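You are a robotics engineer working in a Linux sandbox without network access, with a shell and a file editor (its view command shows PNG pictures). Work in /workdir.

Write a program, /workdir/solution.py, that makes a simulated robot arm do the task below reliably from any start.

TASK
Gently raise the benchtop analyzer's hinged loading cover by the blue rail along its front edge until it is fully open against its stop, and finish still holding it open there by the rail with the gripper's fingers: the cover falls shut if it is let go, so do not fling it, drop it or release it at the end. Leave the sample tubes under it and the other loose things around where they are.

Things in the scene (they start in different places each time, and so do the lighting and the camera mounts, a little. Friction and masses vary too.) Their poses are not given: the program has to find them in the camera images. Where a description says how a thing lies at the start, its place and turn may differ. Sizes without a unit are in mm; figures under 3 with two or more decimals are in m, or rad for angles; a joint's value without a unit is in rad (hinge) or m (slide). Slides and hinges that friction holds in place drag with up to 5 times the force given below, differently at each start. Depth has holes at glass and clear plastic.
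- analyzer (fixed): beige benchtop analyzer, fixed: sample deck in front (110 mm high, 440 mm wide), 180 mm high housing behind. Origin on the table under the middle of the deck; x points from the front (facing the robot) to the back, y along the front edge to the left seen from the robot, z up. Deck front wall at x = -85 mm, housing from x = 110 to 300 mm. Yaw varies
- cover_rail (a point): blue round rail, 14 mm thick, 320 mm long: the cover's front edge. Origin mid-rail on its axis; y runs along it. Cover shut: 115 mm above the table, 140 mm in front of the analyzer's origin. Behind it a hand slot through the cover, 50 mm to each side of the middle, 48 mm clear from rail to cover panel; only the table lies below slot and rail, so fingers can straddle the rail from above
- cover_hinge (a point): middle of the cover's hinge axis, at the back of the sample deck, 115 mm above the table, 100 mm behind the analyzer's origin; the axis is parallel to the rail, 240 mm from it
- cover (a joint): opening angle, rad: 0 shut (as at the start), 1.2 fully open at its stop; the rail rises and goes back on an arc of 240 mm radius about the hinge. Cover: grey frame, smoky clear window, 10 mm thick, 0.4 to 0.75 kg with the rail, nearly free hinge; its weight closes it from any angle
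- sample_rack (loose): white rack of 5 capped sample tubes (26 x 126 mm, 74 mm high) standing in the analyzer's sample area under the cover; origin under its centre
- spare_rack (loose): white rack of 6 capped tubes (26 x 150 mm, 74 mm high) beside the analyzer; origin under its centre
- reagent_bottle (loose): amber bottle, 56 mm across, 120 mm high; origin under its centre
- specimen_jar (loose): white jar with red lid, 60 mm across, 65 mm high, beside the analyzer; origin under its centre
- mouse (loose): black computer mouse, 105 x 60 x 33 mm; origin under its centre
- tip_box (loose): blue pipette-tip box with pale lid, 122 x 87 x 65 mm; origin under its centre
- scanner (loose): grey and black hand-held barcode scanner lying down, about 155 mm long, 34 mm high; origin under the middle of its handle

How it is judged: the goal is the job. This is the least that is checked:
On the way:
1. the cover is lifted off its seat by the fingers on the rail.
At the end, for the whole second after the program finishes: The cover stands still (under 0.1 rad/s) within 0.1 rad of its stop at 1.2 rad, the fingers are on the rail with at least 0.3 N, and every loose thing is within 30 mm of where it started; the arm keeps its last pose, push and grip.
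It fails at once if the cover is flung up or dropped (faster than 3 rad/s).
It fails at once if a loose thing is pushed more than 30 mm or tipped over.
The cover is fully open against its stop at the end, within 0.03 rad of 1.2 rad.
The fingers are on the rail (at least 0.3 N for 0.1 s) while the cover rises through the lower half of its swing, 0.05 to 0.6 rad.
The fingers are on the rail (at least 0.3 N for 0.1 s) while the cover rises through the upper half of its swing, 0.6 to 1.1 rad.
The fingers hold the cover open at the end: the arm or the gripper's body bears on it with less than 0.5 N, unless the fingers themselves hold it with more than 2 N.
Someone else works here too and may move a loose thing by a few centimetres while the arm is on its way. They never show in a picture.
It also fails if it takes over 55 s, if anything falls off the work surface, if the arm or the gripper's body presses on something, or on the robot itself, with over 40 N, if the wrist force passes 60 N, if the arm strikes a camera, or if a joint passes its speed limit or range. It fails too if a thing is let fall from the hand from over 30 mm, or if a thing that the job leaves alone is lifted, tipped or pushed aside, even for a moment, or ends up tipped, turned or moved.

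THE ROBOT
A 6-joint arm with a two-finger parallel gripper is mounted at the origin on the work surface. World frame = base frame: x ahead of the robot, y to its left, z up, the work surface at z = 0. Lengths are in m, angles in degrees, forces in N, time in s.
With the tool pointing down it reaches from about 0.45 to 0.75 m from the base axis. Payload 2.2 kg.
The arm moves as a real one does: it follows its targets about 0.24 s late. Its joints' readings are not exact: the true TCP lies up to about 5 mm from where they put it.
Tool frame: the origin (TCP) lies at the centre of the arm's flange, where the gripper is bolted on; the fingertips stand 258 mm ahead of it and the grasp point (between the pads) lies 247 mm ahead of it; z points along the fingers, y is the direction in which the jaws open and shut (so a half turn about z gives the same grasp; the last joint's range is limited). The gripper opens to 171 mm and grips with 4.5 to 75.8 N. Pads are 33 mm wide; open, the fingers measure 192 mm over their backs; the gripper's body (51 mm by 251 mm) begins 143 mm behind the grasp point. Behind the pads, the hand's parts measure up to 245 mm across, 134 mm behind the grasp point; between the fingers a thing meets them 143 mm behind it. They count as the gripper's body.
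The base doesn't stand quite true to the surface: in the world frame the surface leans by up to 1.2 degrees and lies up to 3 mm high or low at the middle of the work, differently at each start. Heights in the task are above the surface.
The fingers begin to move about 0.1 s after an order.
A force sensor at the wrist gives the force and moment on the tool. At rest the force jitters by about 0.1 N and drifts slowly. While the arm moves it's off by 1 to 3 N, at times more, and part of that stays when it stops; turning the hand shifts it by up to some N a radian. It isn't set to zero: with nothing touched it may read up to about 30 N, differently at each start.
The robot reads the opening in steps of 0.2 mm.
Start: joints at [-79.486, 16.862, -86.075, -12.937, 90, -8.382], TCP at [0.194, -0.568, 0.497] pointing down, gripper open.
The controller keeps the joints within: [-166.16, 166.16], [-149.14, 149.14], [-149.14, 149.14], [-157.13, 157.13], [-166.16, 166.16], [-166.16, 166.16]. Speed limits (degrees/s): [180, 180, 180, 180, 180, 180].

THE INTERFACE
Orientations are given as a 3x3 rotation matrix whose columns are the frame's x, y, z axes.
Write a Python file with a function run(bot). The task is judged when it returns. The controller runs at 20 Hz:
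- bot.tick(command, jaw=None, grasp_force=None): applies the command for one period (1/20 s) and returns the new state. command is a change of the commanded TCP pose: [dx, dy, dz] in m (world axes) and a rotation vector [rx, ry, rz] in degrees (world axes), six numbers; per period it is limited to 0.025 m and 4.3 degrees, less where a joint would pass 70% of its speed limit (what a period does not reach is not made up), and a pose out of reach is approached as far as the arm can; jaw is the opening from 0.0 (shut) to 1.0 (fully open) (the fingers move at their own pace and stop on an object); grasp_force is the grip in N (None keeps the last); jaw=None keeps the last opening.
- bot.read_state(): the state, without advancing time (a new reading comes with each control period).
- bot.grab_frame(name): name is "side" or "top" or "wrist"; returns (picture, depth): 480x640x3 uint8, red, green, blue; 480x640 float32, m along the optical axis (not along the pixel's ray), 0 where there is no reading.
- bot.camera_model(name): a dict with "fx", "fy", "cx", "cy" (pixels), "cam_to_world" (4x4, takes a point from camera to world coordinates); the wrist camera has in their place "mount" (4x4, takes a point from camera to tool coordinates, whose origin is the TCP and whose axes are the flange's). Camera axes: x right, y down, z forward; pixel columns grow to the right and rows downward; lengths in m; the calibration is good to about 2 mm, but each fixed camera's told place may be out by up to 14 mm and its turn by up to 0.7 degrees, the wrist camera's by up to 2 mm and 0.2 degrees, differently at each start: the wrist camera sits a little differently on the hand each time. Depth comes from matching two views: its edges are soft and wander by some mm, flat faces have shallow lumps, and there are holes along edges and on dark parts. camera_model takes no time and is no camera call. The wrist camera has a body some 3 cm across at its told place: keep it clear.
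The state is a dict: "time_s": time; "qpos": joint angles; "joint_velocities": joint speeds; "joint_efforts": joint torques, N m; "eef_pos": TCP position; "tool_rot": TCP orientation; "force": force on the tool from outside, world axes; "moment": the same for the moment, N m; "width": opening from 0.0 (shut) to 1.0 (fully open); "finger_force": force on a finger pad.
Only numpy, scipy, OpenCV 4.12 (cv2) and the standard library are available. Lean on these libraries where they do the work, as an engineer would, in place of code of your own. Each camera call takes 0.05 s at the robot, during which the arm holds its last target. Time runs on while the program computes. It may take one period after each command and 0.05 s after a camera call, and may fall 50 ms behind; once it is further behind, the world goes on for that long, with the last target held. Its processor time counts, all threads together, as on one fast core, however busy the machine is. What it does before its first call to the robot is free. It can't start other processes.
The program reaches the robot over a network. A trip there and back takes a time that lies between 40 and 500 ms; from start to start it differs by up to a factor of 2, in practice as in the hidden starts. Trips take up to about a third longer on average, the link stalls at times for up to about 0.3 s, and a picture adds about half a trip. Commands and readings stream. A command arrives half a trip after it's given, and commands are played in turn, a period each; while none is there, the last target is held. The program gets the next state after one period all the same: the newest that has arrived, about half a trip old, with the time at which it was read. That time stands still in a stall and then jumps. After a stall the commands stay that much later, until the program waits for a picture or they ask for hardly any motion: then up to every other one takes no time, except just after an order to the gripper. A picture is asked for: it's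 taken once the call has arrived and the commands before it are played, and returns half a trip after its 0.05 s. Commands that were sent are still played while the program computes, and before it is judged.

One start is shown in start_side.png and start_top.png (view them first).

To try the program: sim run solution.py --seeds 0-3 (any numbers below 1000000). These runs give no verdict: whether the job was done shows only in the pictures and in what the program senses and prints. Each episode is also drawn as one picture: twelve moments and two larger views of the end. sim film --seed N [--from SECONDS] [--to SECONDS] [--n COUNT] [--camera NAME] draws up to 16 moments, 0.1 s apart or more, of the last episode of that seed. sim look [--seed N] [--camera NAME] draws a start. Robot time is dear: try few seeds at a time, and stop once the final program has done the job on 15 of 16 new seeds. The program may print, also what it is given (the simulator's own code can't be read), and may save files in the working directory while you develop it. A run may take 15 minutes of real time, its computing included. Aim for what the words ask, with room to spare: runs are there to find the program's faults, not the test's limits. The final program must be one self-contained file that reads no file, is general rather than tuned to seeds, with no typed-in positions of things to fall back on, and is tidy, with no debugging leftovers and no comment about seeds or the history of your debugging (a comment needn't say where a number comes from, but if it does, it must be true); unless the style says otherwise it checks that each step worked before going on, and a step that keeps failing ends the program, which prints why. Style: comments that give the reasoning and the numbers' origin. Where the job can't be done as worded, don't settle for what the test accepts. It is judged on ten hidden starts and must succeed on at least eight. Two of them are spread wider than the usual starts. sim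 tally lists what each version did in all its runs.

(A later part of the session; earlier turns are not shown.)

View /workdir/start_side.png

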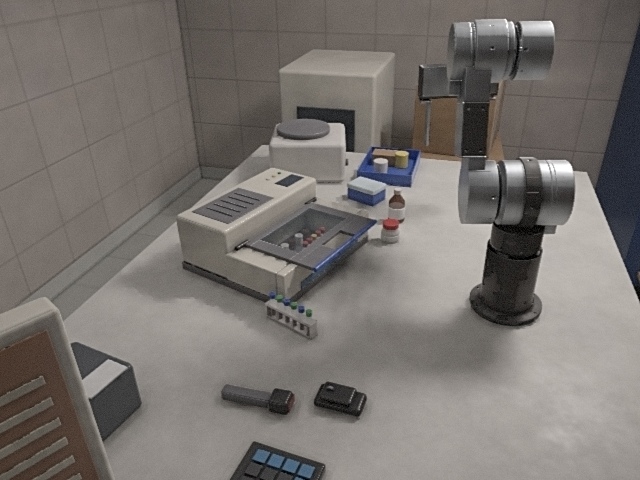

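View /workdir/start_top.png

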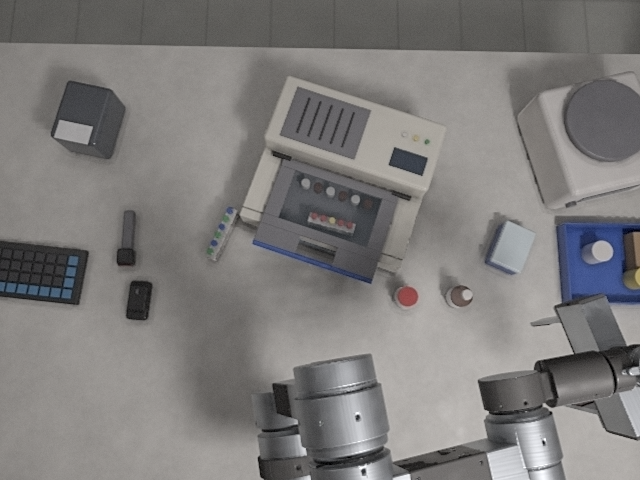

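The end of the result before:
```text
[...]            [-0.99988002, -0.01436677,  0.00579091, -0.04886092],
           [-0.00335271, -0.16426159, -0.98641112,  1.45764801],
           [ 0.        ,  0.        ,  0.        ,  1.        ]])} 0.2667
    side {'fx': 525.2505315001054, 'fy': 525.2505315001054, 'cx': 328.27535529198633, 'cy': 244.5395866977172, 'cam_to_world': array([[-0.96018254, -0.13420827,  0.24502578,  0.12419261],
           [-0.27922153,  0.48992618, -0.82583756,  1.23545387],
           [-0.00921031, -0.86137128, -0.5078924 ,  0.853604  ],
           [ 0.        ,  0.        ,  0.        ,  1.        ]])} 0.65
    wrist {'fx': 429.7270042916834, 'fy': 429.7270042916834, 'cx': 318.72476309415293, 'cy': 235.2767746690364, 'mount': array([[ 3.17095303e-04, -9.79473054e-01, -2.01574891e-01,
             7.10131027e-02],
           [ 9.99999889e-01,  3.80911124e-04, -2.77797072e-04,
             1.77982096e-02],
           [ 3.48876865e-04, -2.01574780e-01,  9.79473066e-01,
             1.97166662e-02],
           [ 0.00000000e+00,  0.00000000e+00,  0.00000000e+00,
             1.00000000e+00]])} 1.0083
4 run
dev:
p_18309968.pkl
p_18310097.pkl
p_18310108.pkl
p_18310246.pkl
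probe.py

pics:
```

```bash
cd /workdir; cat > dev/v.py <<'E'
import pickle,glob,numpy as np,cv2
rows=[]
for f in sorted(glob.glob('dev/p_*.pkl')):
    d=pickle.load(open(f,'rb'))
    rows.append(np.hstack([d[n][0][:,:,::-1] for n in ['top','side','wrist']]))
cv2.imwrite('dev/all.png',np.vstack(rows))
im,dep,c=d['top']
v,u=np.mgrid[:480,:640]
P=np.stack([(u-c['cx'])/c['fx']*dep,(v-c['cy'])/c['fy']*dep,dep],-1)@c['cam_to_world'][:3,:3].T+c['cam_to_world'][:3,3]
h=cv2.applyColorMap(np.clip((P[...,2]+.02)/.25*255,0,255).astype('u1'),cv2.COLORMAP_TURBO);h[dep==0]=0
cv2.imwrite('dev/h.png',cv2.resize(np.hstack([im[40:340,150:500,::-1],h[40:340,150:500]]),None,fx=2.5,fy=2.5,interpolation=cv2.INTER_NEAREST))
E
python3 dev/v.py; sim look --seed 4; ls pics
```

View /workdir/dev/all.png

View /workdir/dev/h.png

```text
picture: /workdir/pics/look_1.png
look_1.png
```

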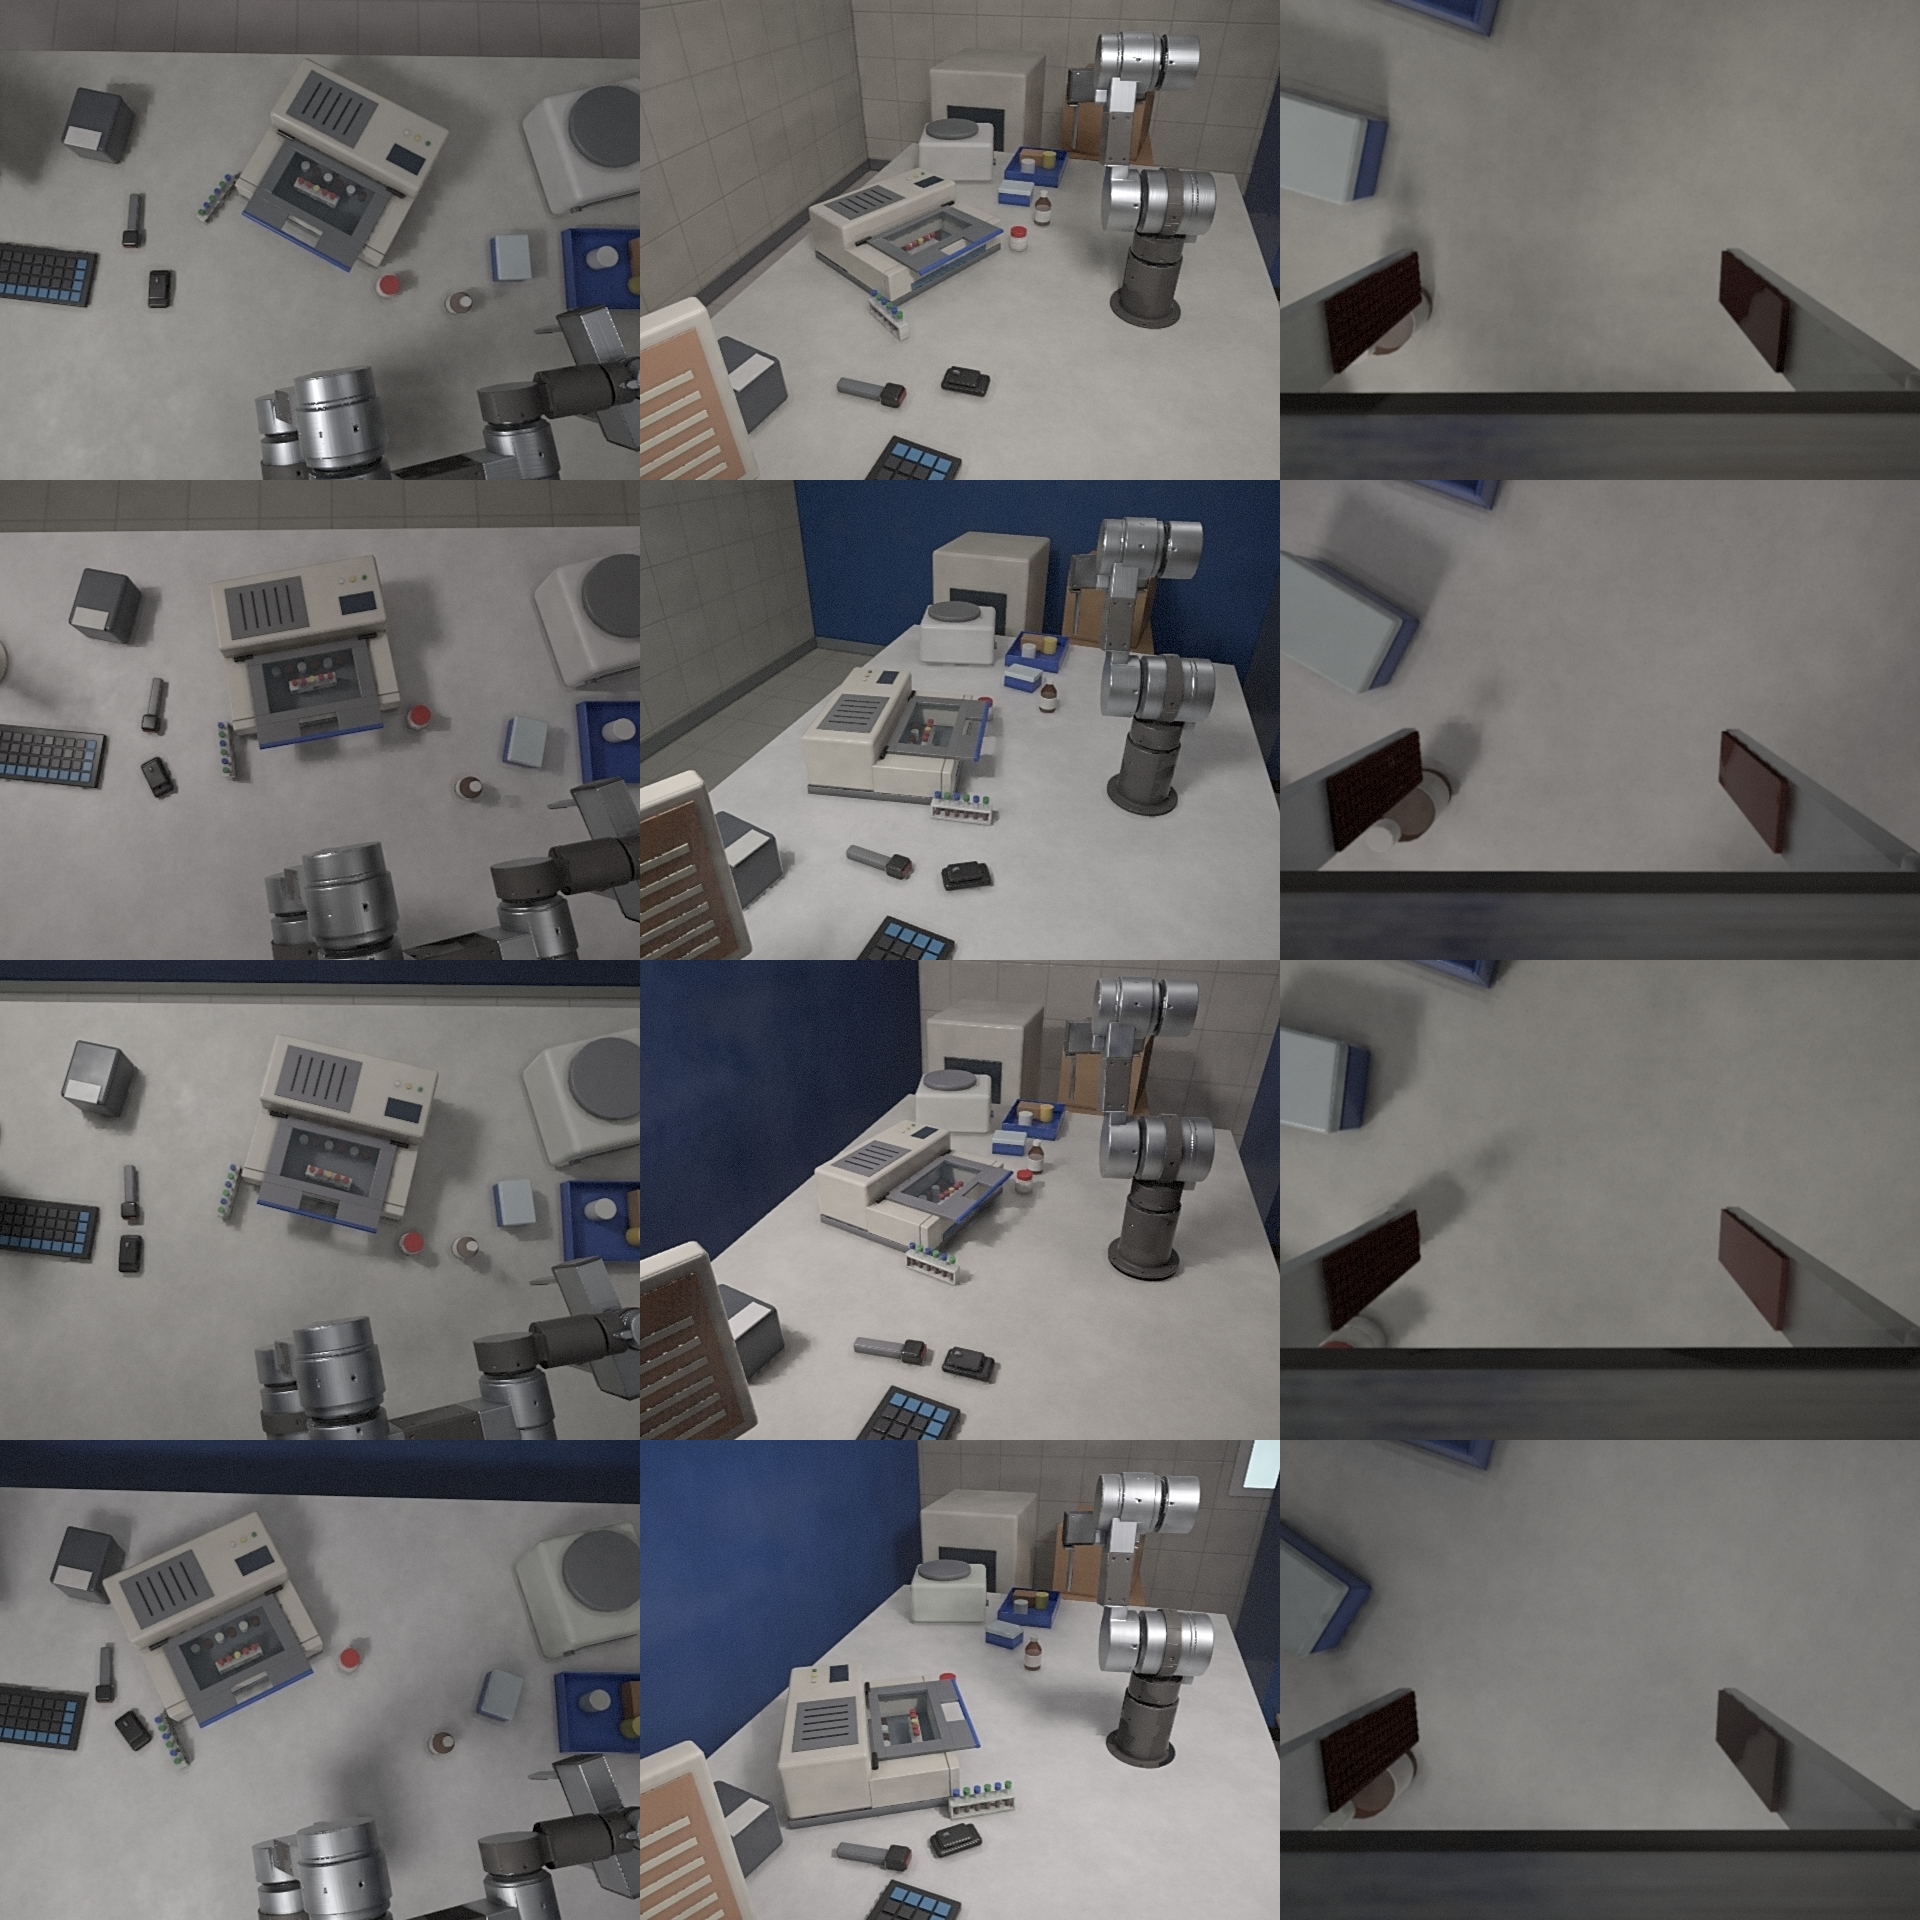

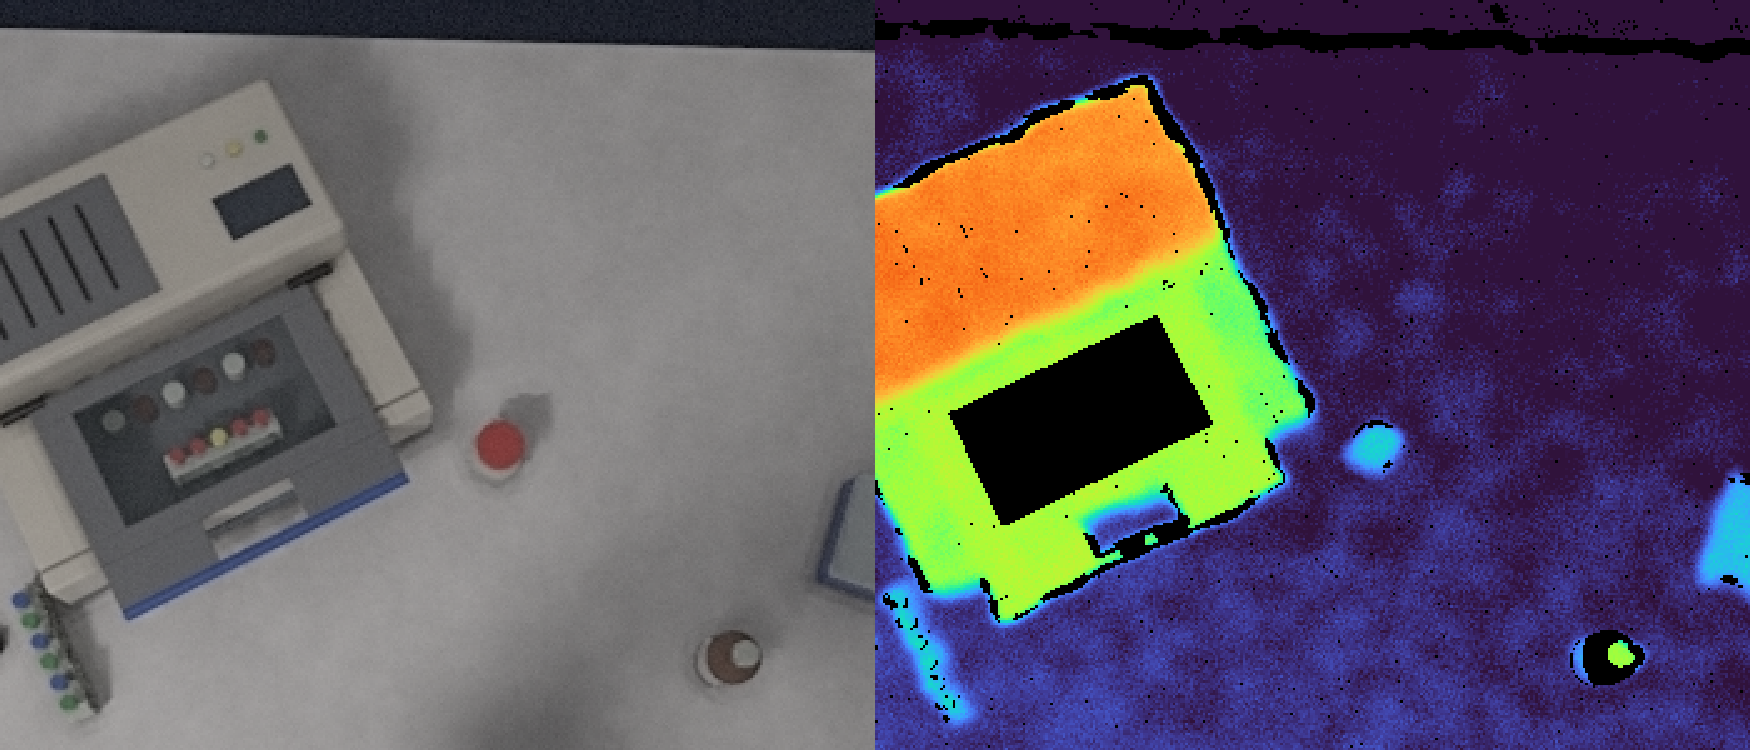

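```bash
cd /workdir; cat > dev/t.py <<'E'
import pickle,glob,numpy as np,cv2
rows=[]
for f in sorted(glob.glob('dev/p_*.pkl')):
    d=pickle.load(open(f,'rb'))
    im,dep,c=d['top']; T=c['cam_to_world']
    b=cv2.GaussianBlur(im,(3,3),0).astype('f4')
    bl=(b[...,2]-b[...,0])/(b.sum(-1)+20)
    rows.append(np.clip(bl*600,0,255).astype('u1'))
    n,lab,st,_=cv2.connectedComponentsWithStats((bl>.12).astype('u1'))
    for i in range(1,n):
        if st[i,4]<80: continue
        v,u=np.nonzero(lab==i)
        r=np.c_[(u-c['cx'])/c['fx'],(v-c['cy'])/c['fy'],np.ones(len(u))]@T[:3,:3].T
        P=T[:3,3]+r*((.115-T[2,3])/r[:,2:])
        (cx,cy),(w,h),a=cv2.minAreaRect(P[:,:2].astype('f4'))
        print(f,st[i,4],np.round([cx,cy,w,h,a],3),np.median(im[v,u],0))
cv2.imwrite('dev/a.png',np.vstack([np.hstack(rows[:2]),np.hstack(rows[2:])]))
E
python3 dev/t.py
```

View /workdir/dev/a.png

```text
dev/p_18309968.pkl 408 [5.0600e-01 3.2000e-02 3.1400e-01 1.0000e-02 6.1178e+01] [58.5 67.  98. ]
dev/p_18309968.pkl 4695 [ 0.436 -0.761  0.205  0.203  0.171] [32. 41. 72.]
dev/p_18309968.pkl 421 [3.6900e-01 6.9700e-01 2.0300e-01 2.1000e-02 8.3093e+01] [ 77.  99. 120.]
dev/p_18310097.pkl 4046 [ 0.447 -0.733  0.156  0.206 88.498] [31. 40. 70.]
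dev/p_18310097.pkl 511 [ 4.630e-01 -7.000e-03  1.300e-02  3.130e-01  9.819e+00] [49. 55. 84.]
dev/p_18310108.pkl 11756 [ 1.136 -0.03   0.074  1.814  0.735] [31. 36. 48.]
dev/p_18310108.pkl 4618 [ 0.44  -0.777  0.207  0.207 89.358] [39. 48. 77.]
dev/p_18310108.pkl 458 [ 4.4100e-01 -3.3000e-02  3.1200e-01  1.3000e-02  7.7022e+01] [55. 63. 92.]
dev/p_18310108.pkl 670 [0.359 0.674 0.067 0.219 8.695] [51.5 67.  82.5]
dev/p_18310246.pkl 20185 [ 1.092 -0.028  0.175  1.778  1.554] [30. 37. 53.]
dev/p_18310246.pkl 537 [4.5300e-01 1.3600e-01 1.1000e-02 3.1300e-01 2.7706e+01] [ 60.  72. 107.]
dev/p_18310246.pkl 4927 [ 0.433 -0.743  0.222  0.205 89.987] [31. 41. 71.]
dev/p_18310246.pkl 834 [ 0.358  0.667  0.094  0.198 23.603] [ 69.  92. 112.]
```

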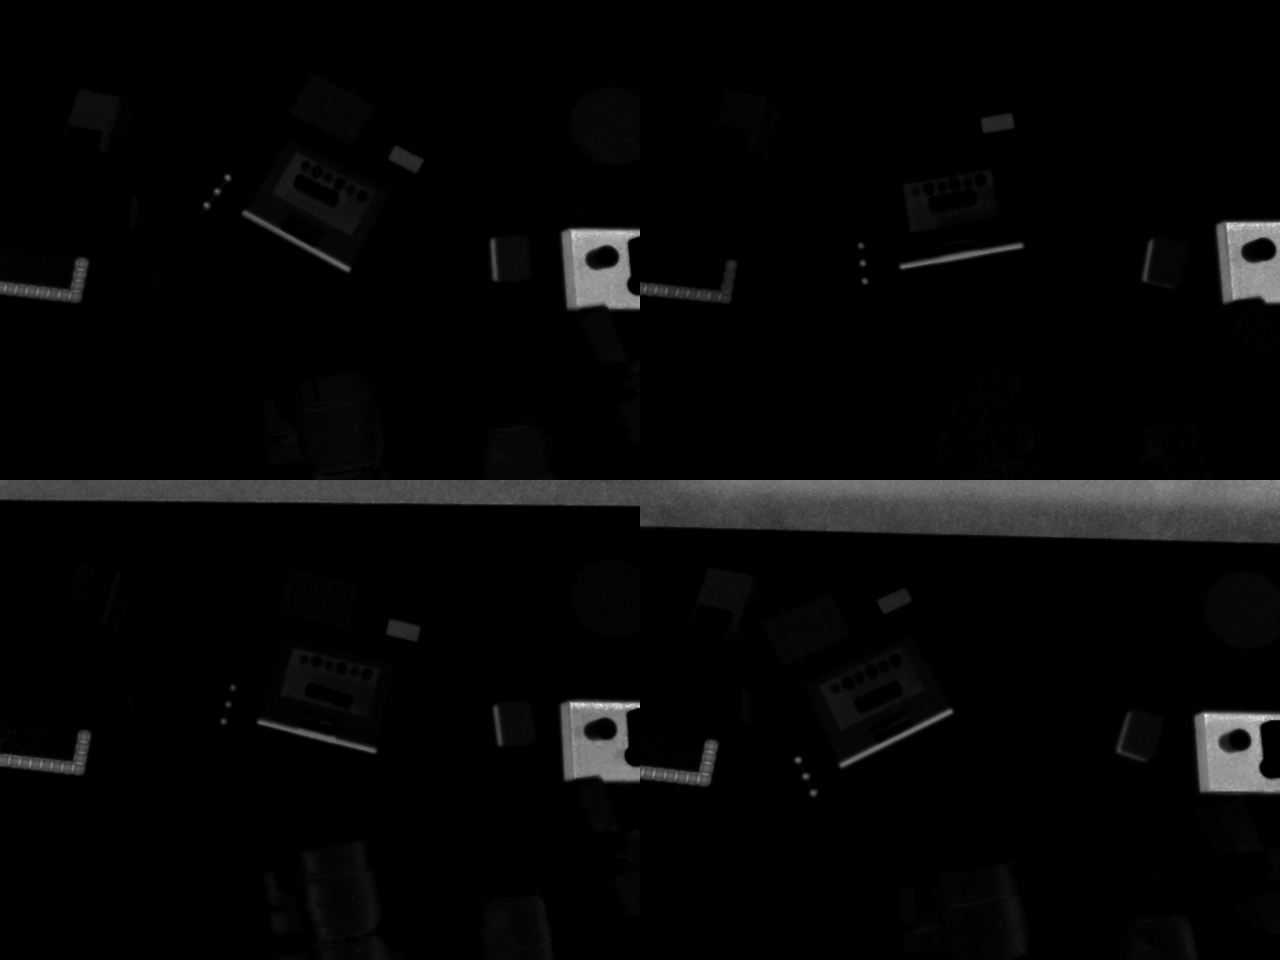

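```bash
cd /workdir; cat > dev/probe2.py <<'E'
import numpy as np, pickle, time, cv2
from scipy.spatial.transform import Rotation as Ro
def run(bot):
    s=bot.read_state()
    im,dep=bot.grab_frame('top'); c=bot.camera_model('top');T=c['cam_to_world']
    b=cv2.GaussianBlur(im,(3,3),0).astype('f4')
    bl=(b[...,2]-b[...,0])/(b.sum(-1)+20)
    n,lab,st,_=cv2.connectedComponentsWithStats((bl>.12).astype('u1'))
    for i in range(1,n):
        if st[i,4]<80: continue
        v,u=np.nonzero(lab==i)
        r=np.c_[(u-c['cx'])/c['fx'],(v-c['cy'])/c['fy'],np.ones(len(u))]@T[:3,:3].T
        P=T[:3,3]+r*((.115-T[2,3])/r[:,2:])
        _,wh,a=cv2.minAreaRect(P[:,:2].astype('f4'))
        if abs(max(wh)-.32)<.03 and min(wh)<.03:
            m=P.mean(0); y=np.linalg.svd(P-m,full_matrices=False)[2][0]; y*=np.sign(y[1])
    x=np.cross(y,[0,0,1]); R=np.c_[-y,-x,[0,0,-1]]
    print(m,x)
    log=[];pics=[]
    C={'p':s['eef_pos'].copy(),'R':Ro.from_matrix(s['tool_rot'])}
    def tick(p,Rr,jaw=None):
        s=bot.tick(np.r_[p-C['p'],(Rr*C['R'].inv()).as_rotvec(degrees=True)],jaw=jaw)
        C['p']=p;C['R']=Rr;log.append((p,Rr.as_matrix(),s))
    def move(p,R,T,polar=False,jaw=None):
        p0=C['p'];R0=C['R'];rv=(Ro.from_matrix(R)*R0.inv()).as_rotvec();N=int(T*20)
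        for k in range(1,N+1):
            t=k/N;t=t*t*(3-2*t)
            q=p0+(p-p0)*t
            if polar:
                a=np.arctan2(p0[1],p0[0])*(1-t)+t*np.arctan2(p[1],p[0]);r=np.hypot(*p0[:2])*(1-t)+t*np.hypot(*p[:2])
                q[:2]=r*np.cos(a),r*np.sin(a)
            tick(q,Ro.from_rotvec(rv*t)*R0,jaw)
        for k in range(20):tick(C['p'],C['R'])
        s=log[-1][2];print(np.round(p,4),np.round(s['eef_pos']-p,4),np.round((Ro.from_matrix(s['tool_rot'])*C['R'].inv()).as_rotvec(degrees=True),2),s['qpos'].round(1),s['force'].round(1),s['width'])
    def pic():
        f=bot.grab_frame('wrist');pics.append((f,bot.camera_model('wrist'),bot.read_state()))
    move(m+[0,0,.247+.2],R,3.5,True);pic()
    move(m+[0,0,.247+.12],R,1);pic()
    move(m+[0,0,.247+.05],R,1,jaw=.3);pic()
    move(m+[0,0,.247+.23],R,2,jaw=.08);pic()
    move(m+x*.153+[0,0,.247+.23],R,2);pic()
    move(m+x*.2+[0,0,.247+.23],R,2)
    move(m+x*.25+[0,0,.247+.23],R,2)
    move(m+x*.3+[0,0,.247+.23],R,2)
    pickle.dump((log,pics,m,x),open('/workdir/dev/q_%d.pkl'%int(m[0]*1e4),'wb'))
E
sim run dev/probe2.py --seeds 0,3; ls dev pics
```

```text
seed 0: ran (27.1 s, 0.09 s of it while the program computed)
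  peaks (forces smoothed over 0.04 s; joint_speed as a share of its limit): {'wrist_N': 0.83, 'joint_speed': 0.28}
  printed:
    [0.50020623 0.02233929 0.115     ] [ 0.87593432 -0.48243038  0.        ]
    [0.5002 0.0223 0.562 ] [-0.0002  0.0009  0.0059] [-0.61  0.47 -0.01] [ -7.3  -2.9 -93.9  -0.6  89.3 111.5] [  8.9  10.6 -20.8] 0.9996499824991251
    [0.5002 0.0223 0.482 ] [-0.0002  0.001   0.006 ] [-0.61  0.46 -0.  ] [  -7.3   -0.6 -107.9  -16.9   89.3  111.5] [  8.4  10.9 -20.7] 0.9996499824991251
    [0.5002 0.0223 0.412 ] [-0.0002  0.001   0.006 ] [-0.61  0.45 -0.  ] [  -7.3    5.2 -117.2  -32.1   89.3  111.5] [  8.7  10.6 -20.6] 0.2998949947497375
    [0.5002 0.0223 0.592 ] [-0.0002  0.001   0.0058] [-0.6   0.48 -0.  ] [ -7.3  -2.8 -87.8   5.4  89.3 111.5] [  8.8  10.9 -20.7] 0.08032901645082255
    [ 0.6342 -0.0515  0.592 ] [-0.0002  0.001   0.0059] [-0.6   0.47  0.  ] [-12.4  23.5 -56.5  10.4  89.3 106.5] [  8.6  10.8 -20.5] 0.08032901645082255
    [ 0.6754 -0.0741  0.592 ] [-0.0002  0.001   0.0059] [-0.61  0.47 -0.  ] [-13.5  33.8 -40.6  15.9  89.3 105.3] [  8.8  10.7 -20.7] 0.08032901645082255
    [ 0.7192 -0.0983  0.592 ] [-0.0008  0.0011  0.0057] [-0.61  0.43  0.  ] [-14.6  55.3  -0.9  34.   89.3 104.3] [  8.5  11.  -20.5] 0.08032901645082255
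    [ 0.763  -0.1224  0.592 ] [-0.0314  0.0058 -0.0097] [-0.92 -1.22  0.01] [-15.8  58.3   0.   30.3  89.4 103. ] [  8.9  10.9 -20.7] 0.08032901645082255
seed 3: ran (27.32 s)
  peaks (forces smoothed over 0.04 s; joint_speed as a share of its limit): {'wrist_N': 0.87, 'joint_speed': 0.35}
  printed:
    [ 0.43969718 -0.03533908  0.115     ] [ 0.97290229 -0.23121665  0.        ]
    [ 0.4397 -0.0353  0.562 ] [-0.     -0.0004  0.0109] [-1.24  0.52 -0.02] [ -15.9  -14.1 -102.5    1.8   88.7   87.5] [ 5.8 -0.4  0.1] 0.9996499824991251
    [ 0.4397 -0.0353  0.482 ] [-0.0001 -0.0003  0.0111] [-1.25  0.5  -0.01] [ -15.9  -12.3 -117.3  -14.8   88.7   87.5] [ 5.6 -0.4  0.2] 0.9996499824991251
    [ 0.4397 -0.0353  0.412 ] [-0.     -0.0003  0.0111] [-1.25  0.5  -0.01] [ -15.9   -6.4 -127.7  -31.2   88.7   87.5] [ 5.7 -0.6  0.1] 0.2998949947497375
    [ 0.4397 -0.0353  0.592 ] [-0.0001 -0.0003  0.0108] [-1.24  0.52 -0.01] [-15.9 -13.7 -96.2   7.7  88.7  87.5] [ 5.9 -0.5  0.2] 0.08032901645082255
    [ 0.5886 -0.0707  0.592 ] [-0.0001 -0.0003  0.011 ] [-1.24  0.51 -0.01] [-15.2  14.7 -67.5   8.   88.7  88.1] [ 6.  -0.5  0.2] 0.08032901645082255
    [ 0.6343 -0.0816  0.592 ] [-0.0001 -0.0003  0.0109] [-1.24  0.51 -0.01] [-15.1  24.4 -54.2  11.6  88.7  88.3] [ 5.9 -0.5  0.3] 0.08032901645082255
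    [ 0.6829 -0.0931  0.592 ] [-0.0001 -0.0003  0.0109] [-1.24  0.51 -0.01] [-15.   37.1 -34.2  18.9  88.7  88.4] [ 6.  -0.4  0.3] 0.08032901645082255
    [ 0.7316 -0.1047  0.592 ] [-0.0111  0.0013  0.0051] [-1.36 -0.09 -0.  ] [-15.   56.1   0.   33.4  88.7  88.4] [ 6.  -0.2  0.2] 0.08032901645082255
seed 0 drawn, picture: /workdir/pics/film_6_0.png
seed 3 drawn, picture: /workdir/pics/film_6_3.png
2 run
dev:
a.png
all.png
h.png
p_18309968.pkl
p_18310097.pkl
p_18310108.pkl
p_18310246.pkl
probe.py
probe2.py
q_4396.pkl
q_5002.pkl
t.py
v.py

pics:
film_6_0.png
film_6_3.png
look_1.png
```

```bash
cd /workdir; cat > dev/v2.py <<'E'
import pickle,glob,numpy as np,cv2
from scipy.optimize import least_squares
np.set_printoptions(precision=4,suppress=True,linewidth=170)
rows=[];Q=[];X=[]
for f in sorted(glob.glob('dev/q_*.pkl')):
    log,pics,m,x=pickle.load(open(f,'rb'))
    for k in range(0,14): s=log[k][2];print(s['time_s'],s['eef_pos'],s['qpos'])
    a=[];b=[]
    for (im,dep),c,s in pics[:3]:
        T=np.eye(4);T[:3,:3]=s['tool_rot'];T[:3,3]=s['eef_pos'];T=T@c['mount']
        v,u=np.mgrid[:480,:640]
        P=np.stack([(u-c['cx'])/c['fx']*dep,(v-c['cy'])/c['fy']*dep,dep],-1)@T[:3,:3].T+T[:3,3]
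        h=cv2.applyColorMap(np.clip((P[...,2]-.09)/.05*255,0,255).astype('u1'),cv2.COLORMAP_TURBO);h[dep==0]=0
        a.append(im[:,:,::-1]);b.append(h)
    rows+=[np.hstack(a),np.hstack(b)]
    for p,R,s in log: Q.append(np.radians(s['qpos']));X.append(np.r_[s['eef_pos'],s['tool_rot'][:,2]])
    F=np.array([s['force'] for _,_,s in log]);print(F[90:400:6]-F[89])
cv2.imwrite('dev/all.png',np.vstack(rows))
Q=np.array(Q);X=np.array(X)
def fk(p):
    d1,a2,a3,d4,d5,d6=p;q=Q.T
    a=q[1];b=q[1]-q[2];c=b+q[3]
    r=a2*np.sin(a)+a3*np.sin(b)+d5*np.sin(c);z=d1+a2*np.cos(a)+a3*np.cos(b)+d5*np.cos(c)
    P=np.c_[r*np.cos(q[0])-d4*np.sin(q[0]),r*np.sin(q[0])+d4*np.cos(q[0]),z]+d6*X[:,3:]
    return (P-X[:,:3]).ravel()
r=least_squares(fk,[.2,.3,.3,.1,.1,.1]);print(r.x,np.abs(r.fun).max())
E
python3 dev/v2.py
```

View /workdir/dev/all.png

View /workdir/pics/film_6_3.png

```text
0.3167 [ 0.1943 -0.5674  0.4862] [-79.4783  17.3045 -86.6462 -12.6244  90.0155  -8.3831]
0.35 [ 0.1943 -0.5674  0.4862] [-79.479   17.3036 -86.6467 -12.621   90.013   -8.3819]
0.4083 [ 0.1944 -0.5674  0.486 ] [-79.4767  17.3113 -86.6553 -12.6148  90.0152  -8.3825]
0.4583 [ 0.1943 -0.5674  0.4861] [-79.4776  17.3084 -86.6532 -12.6191  90.0152  -8.3811]
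0.4917 [ 0.1943 -0.5674  0.4861] [-79.4785  17.3057 -86.6494 -12.6212  90.016   -8.3825]
0.55 [ 0.1943 -0.5674  0.4861] [-79.4783  17.3056 -86.6495 -12.6185  90.017   -8.3829]
0.6167 [ 0.1943 -0.5673  0.4861] [-79.4779  17.3076 -86.6558 -12.6166  90.0157  -8.3818]
0.6667 [ 0.1944 -0.5673  0.4862] [-79.4744  17.3    -86.653  -12.6148  90.0115  -8.3481]
0.7083 [ 0.1946 -0.5671  0.4866] [-79.4493  17.2621 -86.6467 -12.6104  90.0071  -8.2707]
0.7667 [ 0.1956 -0.5666  0.4887] [-79.3452  17.1302 -86.5836 -12.6736  90.0084  -8.1015]
0.8083 [ 0.1967 -0.566   0.4909] [-79.2259  16.9952 -86.5236 -12.7439  90.0093  -7.9249]
0.85 [ 0.1982 -0.5652  0.493 ] [-79.0725  16.8415 -86.4942 -12.7952  90.0067  -7.6935]
0.9167 [ 0.2014 -0.5632  0.4952] [-78.7335  16.6061 -86.5168 -12.8003  90.0024  -7.1906]
0.9667 [ 0.2044 -0.5614  0.4969] [-78.4076  16.4049 -86.571  -12.8096  89.9974  -6.7071]
[[-0.1546 -0.3228  0.0202]
 [ 0.0322 -0.4481  0.2116]
 [ 0.067  -0.2001  0.5767]
 [ 0.3182 -0.6577  0.1627]
 [ 0.5992  0.3956 -0.8611]
 [ 0.0999 -0.1054 -0.0242]
 [ 0.1414 -0.2535  0.0182]
 [-0.0433 -0.2125  0.3106]
 [ 0.1151 -0.3816  0.5376]
 [-0.0589  0.1301  0.6588]
 [ 0.337  -0.0772  0.3802]
 [ 0.183  -0.4781 -0.7304]
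 [ 0.1427 -0.3245 -0.1757]
 [ 0.1427 -0.0948  0.1688]
 [ 0.0509 -0.1846  0.2098]
 [-0.2438 -0.0343 -0.3877]
 [-0.4869  0.2414 -0.7071]
 [ 0.2231  0.4014 -1.0003]
 [ 0.4292  0.0799 -0.0309]
 [ 0.0471  0.4142  0.4684]
 [ 0.4369 -0.3506 -0.0603]
 [ 0.0329 -0.0615  0.2724]
 [ 0.3148 -0.1434  0.0339]
 [ 0.1692 -0.0341 -0.145 ]
 [-0.0038 -0.224  -0.0147]
 [-0.3291 -0.1803 -0.209 ]
 [-0.5944 -0.3258  0.0992]
 [-0.2364  0.422   0.0226]
 [-0.3683 -0.259   0.3746]
 [ 0.2978 -0.3091  1.055 ]
 [ 0.5143  0.258  -0.0064]
 [ 0.8375 -0.4253  0.0958]
 [ 0.3544 -0.3488  0.1329]
 [ 0.0447 -0.0898  0.2182]
 [-0.0173 -0.2837  0.4245]
 [ 0.1874 -0.2005 -0.1125]
 [ 0.0934  0.0765  0.1346]
 [ 0.3605  0.1354  0.0494]
 [ 0.6478 -0.5645  0.326 ]
 [ 0.6027 -0.218   0.4158]
 [ 0.2362  0.125   0.0091]
 [ 0.1153 -0.0868  0.0636]
 [ 0.2234 -0.4081  0.271 ]
 [ 0.1496 -0.0906  0.1199]
 [ 0.2328 -0.0563  0.1675]
 [-0.3365 -0.1574  0.1924]
 [ 0.1304 -0.0407 -0.0277]
 [ 0.251  -0.1606  0.2049]
 [ 0.3057  0.1775  0.1359]
 [ 0.2284 -0.3045  0.0134]
 [ 0.2545 -0.5028 -0.0119]
 [ 0.1654 -0.2723 -0.2173]]
0.2667 [ 0.1945 -0.5687  0.4911] [-79.4857  17.3062 -86.0776 -12.6207  90.0108  -8.3826]
0.35 [ 0.1945 -0.5687  0.4911] [-79.4883  17.3071 -86.0751 -12.6195  90.0067  -8.3807]
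0.4083 [ 0.1945 -0.5687  0.4911] [-79.4856  17.3071 -86.0765 -12.6205  90.0089  -8.383 ]
0.4583 [ 0.1945 -0.5687  0.4911] [-79.4859  17.3073 -86.075  -12.6205  90.0096  -8.3819]
0.4917 [ 0.1945 -0.5687  0.4911] [-79.4882  17.3063 -86.0761 -12.6212  90.0101  -8.3827]
0.5333 [ 0.1945 -0.5687  0.4911] [-79.4863  17.3072 -86.0755 -12.6213  90.0081  -8.382 ]
0.6083 [ 0.1945 -0.5687  0.4911] [-79.4857  17.306  -86.0786 -12.62    90.0087  -8.3767]
0.6583 [ 0.1946 -0.5685  0.4912] [-79.4718  17.2878 -86.087  -12.6141  89.9999  -8.2922]
0.7 [ 0.1951 -0.5682  0.4918] [-79.4144  17.2314 -86.0956 -12.6263  89.9986  -8.1704]
0.7417 [ 0.1962 -0.5676  0.493 ] [-79.3088  17.1389 -86.0856 -12.6735  89.9997  -7.9904]
0.7917 [ 0.1979 -0.5666  0.4949] [-79.1212  16.9943 -86.0709 -12.7343  90.0004  -7.6794]
0.8583 [ 0.2014 -0.5647  0.4967] [-78.7621  16.792  -86.1136 -12.7655  89.9997  -7.098 ]
0.8917 [ 0.2035 -0.5635  0.4972] [-78.5351  16.6947 -86.1676 -12.7617  89.9999  -6.7312]
0.9417 [ 0.2073 -0.5614  0.4978] [-78.138   16.5491 -86.273  -12.7561  90.0005  -6.0818]
[[-0.4167 -0.1329  0.0088]
 [-0.1963 -0.0592  0.4413]
 [-0.1341 -0.3479  0.9216]
 [-0.2081  0.5388  0.7442]
 [-0.4673 -0.0668  0.2072]
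 [-0.0612 -0.0899  0.1593]
 [-0.2809  0.1971  0.186 ]
 [-0.3339  0.1812 -0.0194]
 [-0.1706  0.5148  1.1236]
 [-0.3699  0.235   1.047 ]
 [-0.6131  0.5324 -0.002 ]
 [-0.0812  0.019  -0.4429]
 [-0.4512 -0.1751  0.2749]
 [-0.2202  0.0207  0.3808]
 [ 0.1004  0.1492  0.3749]
 [-0.1217 -0.0183 -0.939 ]
 [ 0.5303 -0.6903  0.2298]
 [ 0.5895 -0.0245 -0.3783]
 [-0.5493 -0.6143  0.3894]
 [-0.2375  0.0387  0.1614]
 [-0.6659 -0.3255  0.7839]
 [-0.1254  0.2841  0.1669]
 [-0.4438  0.4301  0.2484]
 [-0.1709  0.0398  0.308 ]
 [ 0.0967  0.105   0.2736]
 [-0.7007  0.4253  0.0708]
 [-0.9685 -0.1298  0.1993]
 [-0.2769  0.4215  0.0698]
 [-0.1887 -0.2722  0.5314]
 [-0.0669 -0.5792 -0.2864]
 [ 0.0456  0.3021  0.3551]
 [-0.0777 -0.2515  0.2395]
 [-0.1452  0.1298  0.0054]
 [-0.149   0.1942  0.0683]
 [-0.4619  0.4084  0.1021]
 [-0.3367  0.2631  0.5774]
 [-0.4409 -0.117  -0.2267]
 [-0.5253  0.3793 -0.008 ]
 [-0.7996  0.2791 -0.1085]
 [ 0.0052 -0.2102  0.4971]
 [-0.4681  0.4536 -0.3424]
 [-0.0289  0.0337 -0.0377]
 [-0.0672 -0.0202  0.421 ]
 [ 0.0118 -0.1707  0.1459]
 [-0.1109  0.1921  0.2385]
 [-0.2475  0.0579  0.3014]
 [-0.1992  0.1177  0.2828]
 [-0.6422  0.3562 -0.163 ]
 [-0.4852  0.2903  0.2178]
 [-0.4372  0.4864 -0.2053]
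 [-0.1541  0.2936  0.0564]
 [-0.0428  0.0631  0.5521]]
[0.3192 0.3147 0.2872 0.0874 0.2224 0.0591] 3.3306690738754696e-16
```

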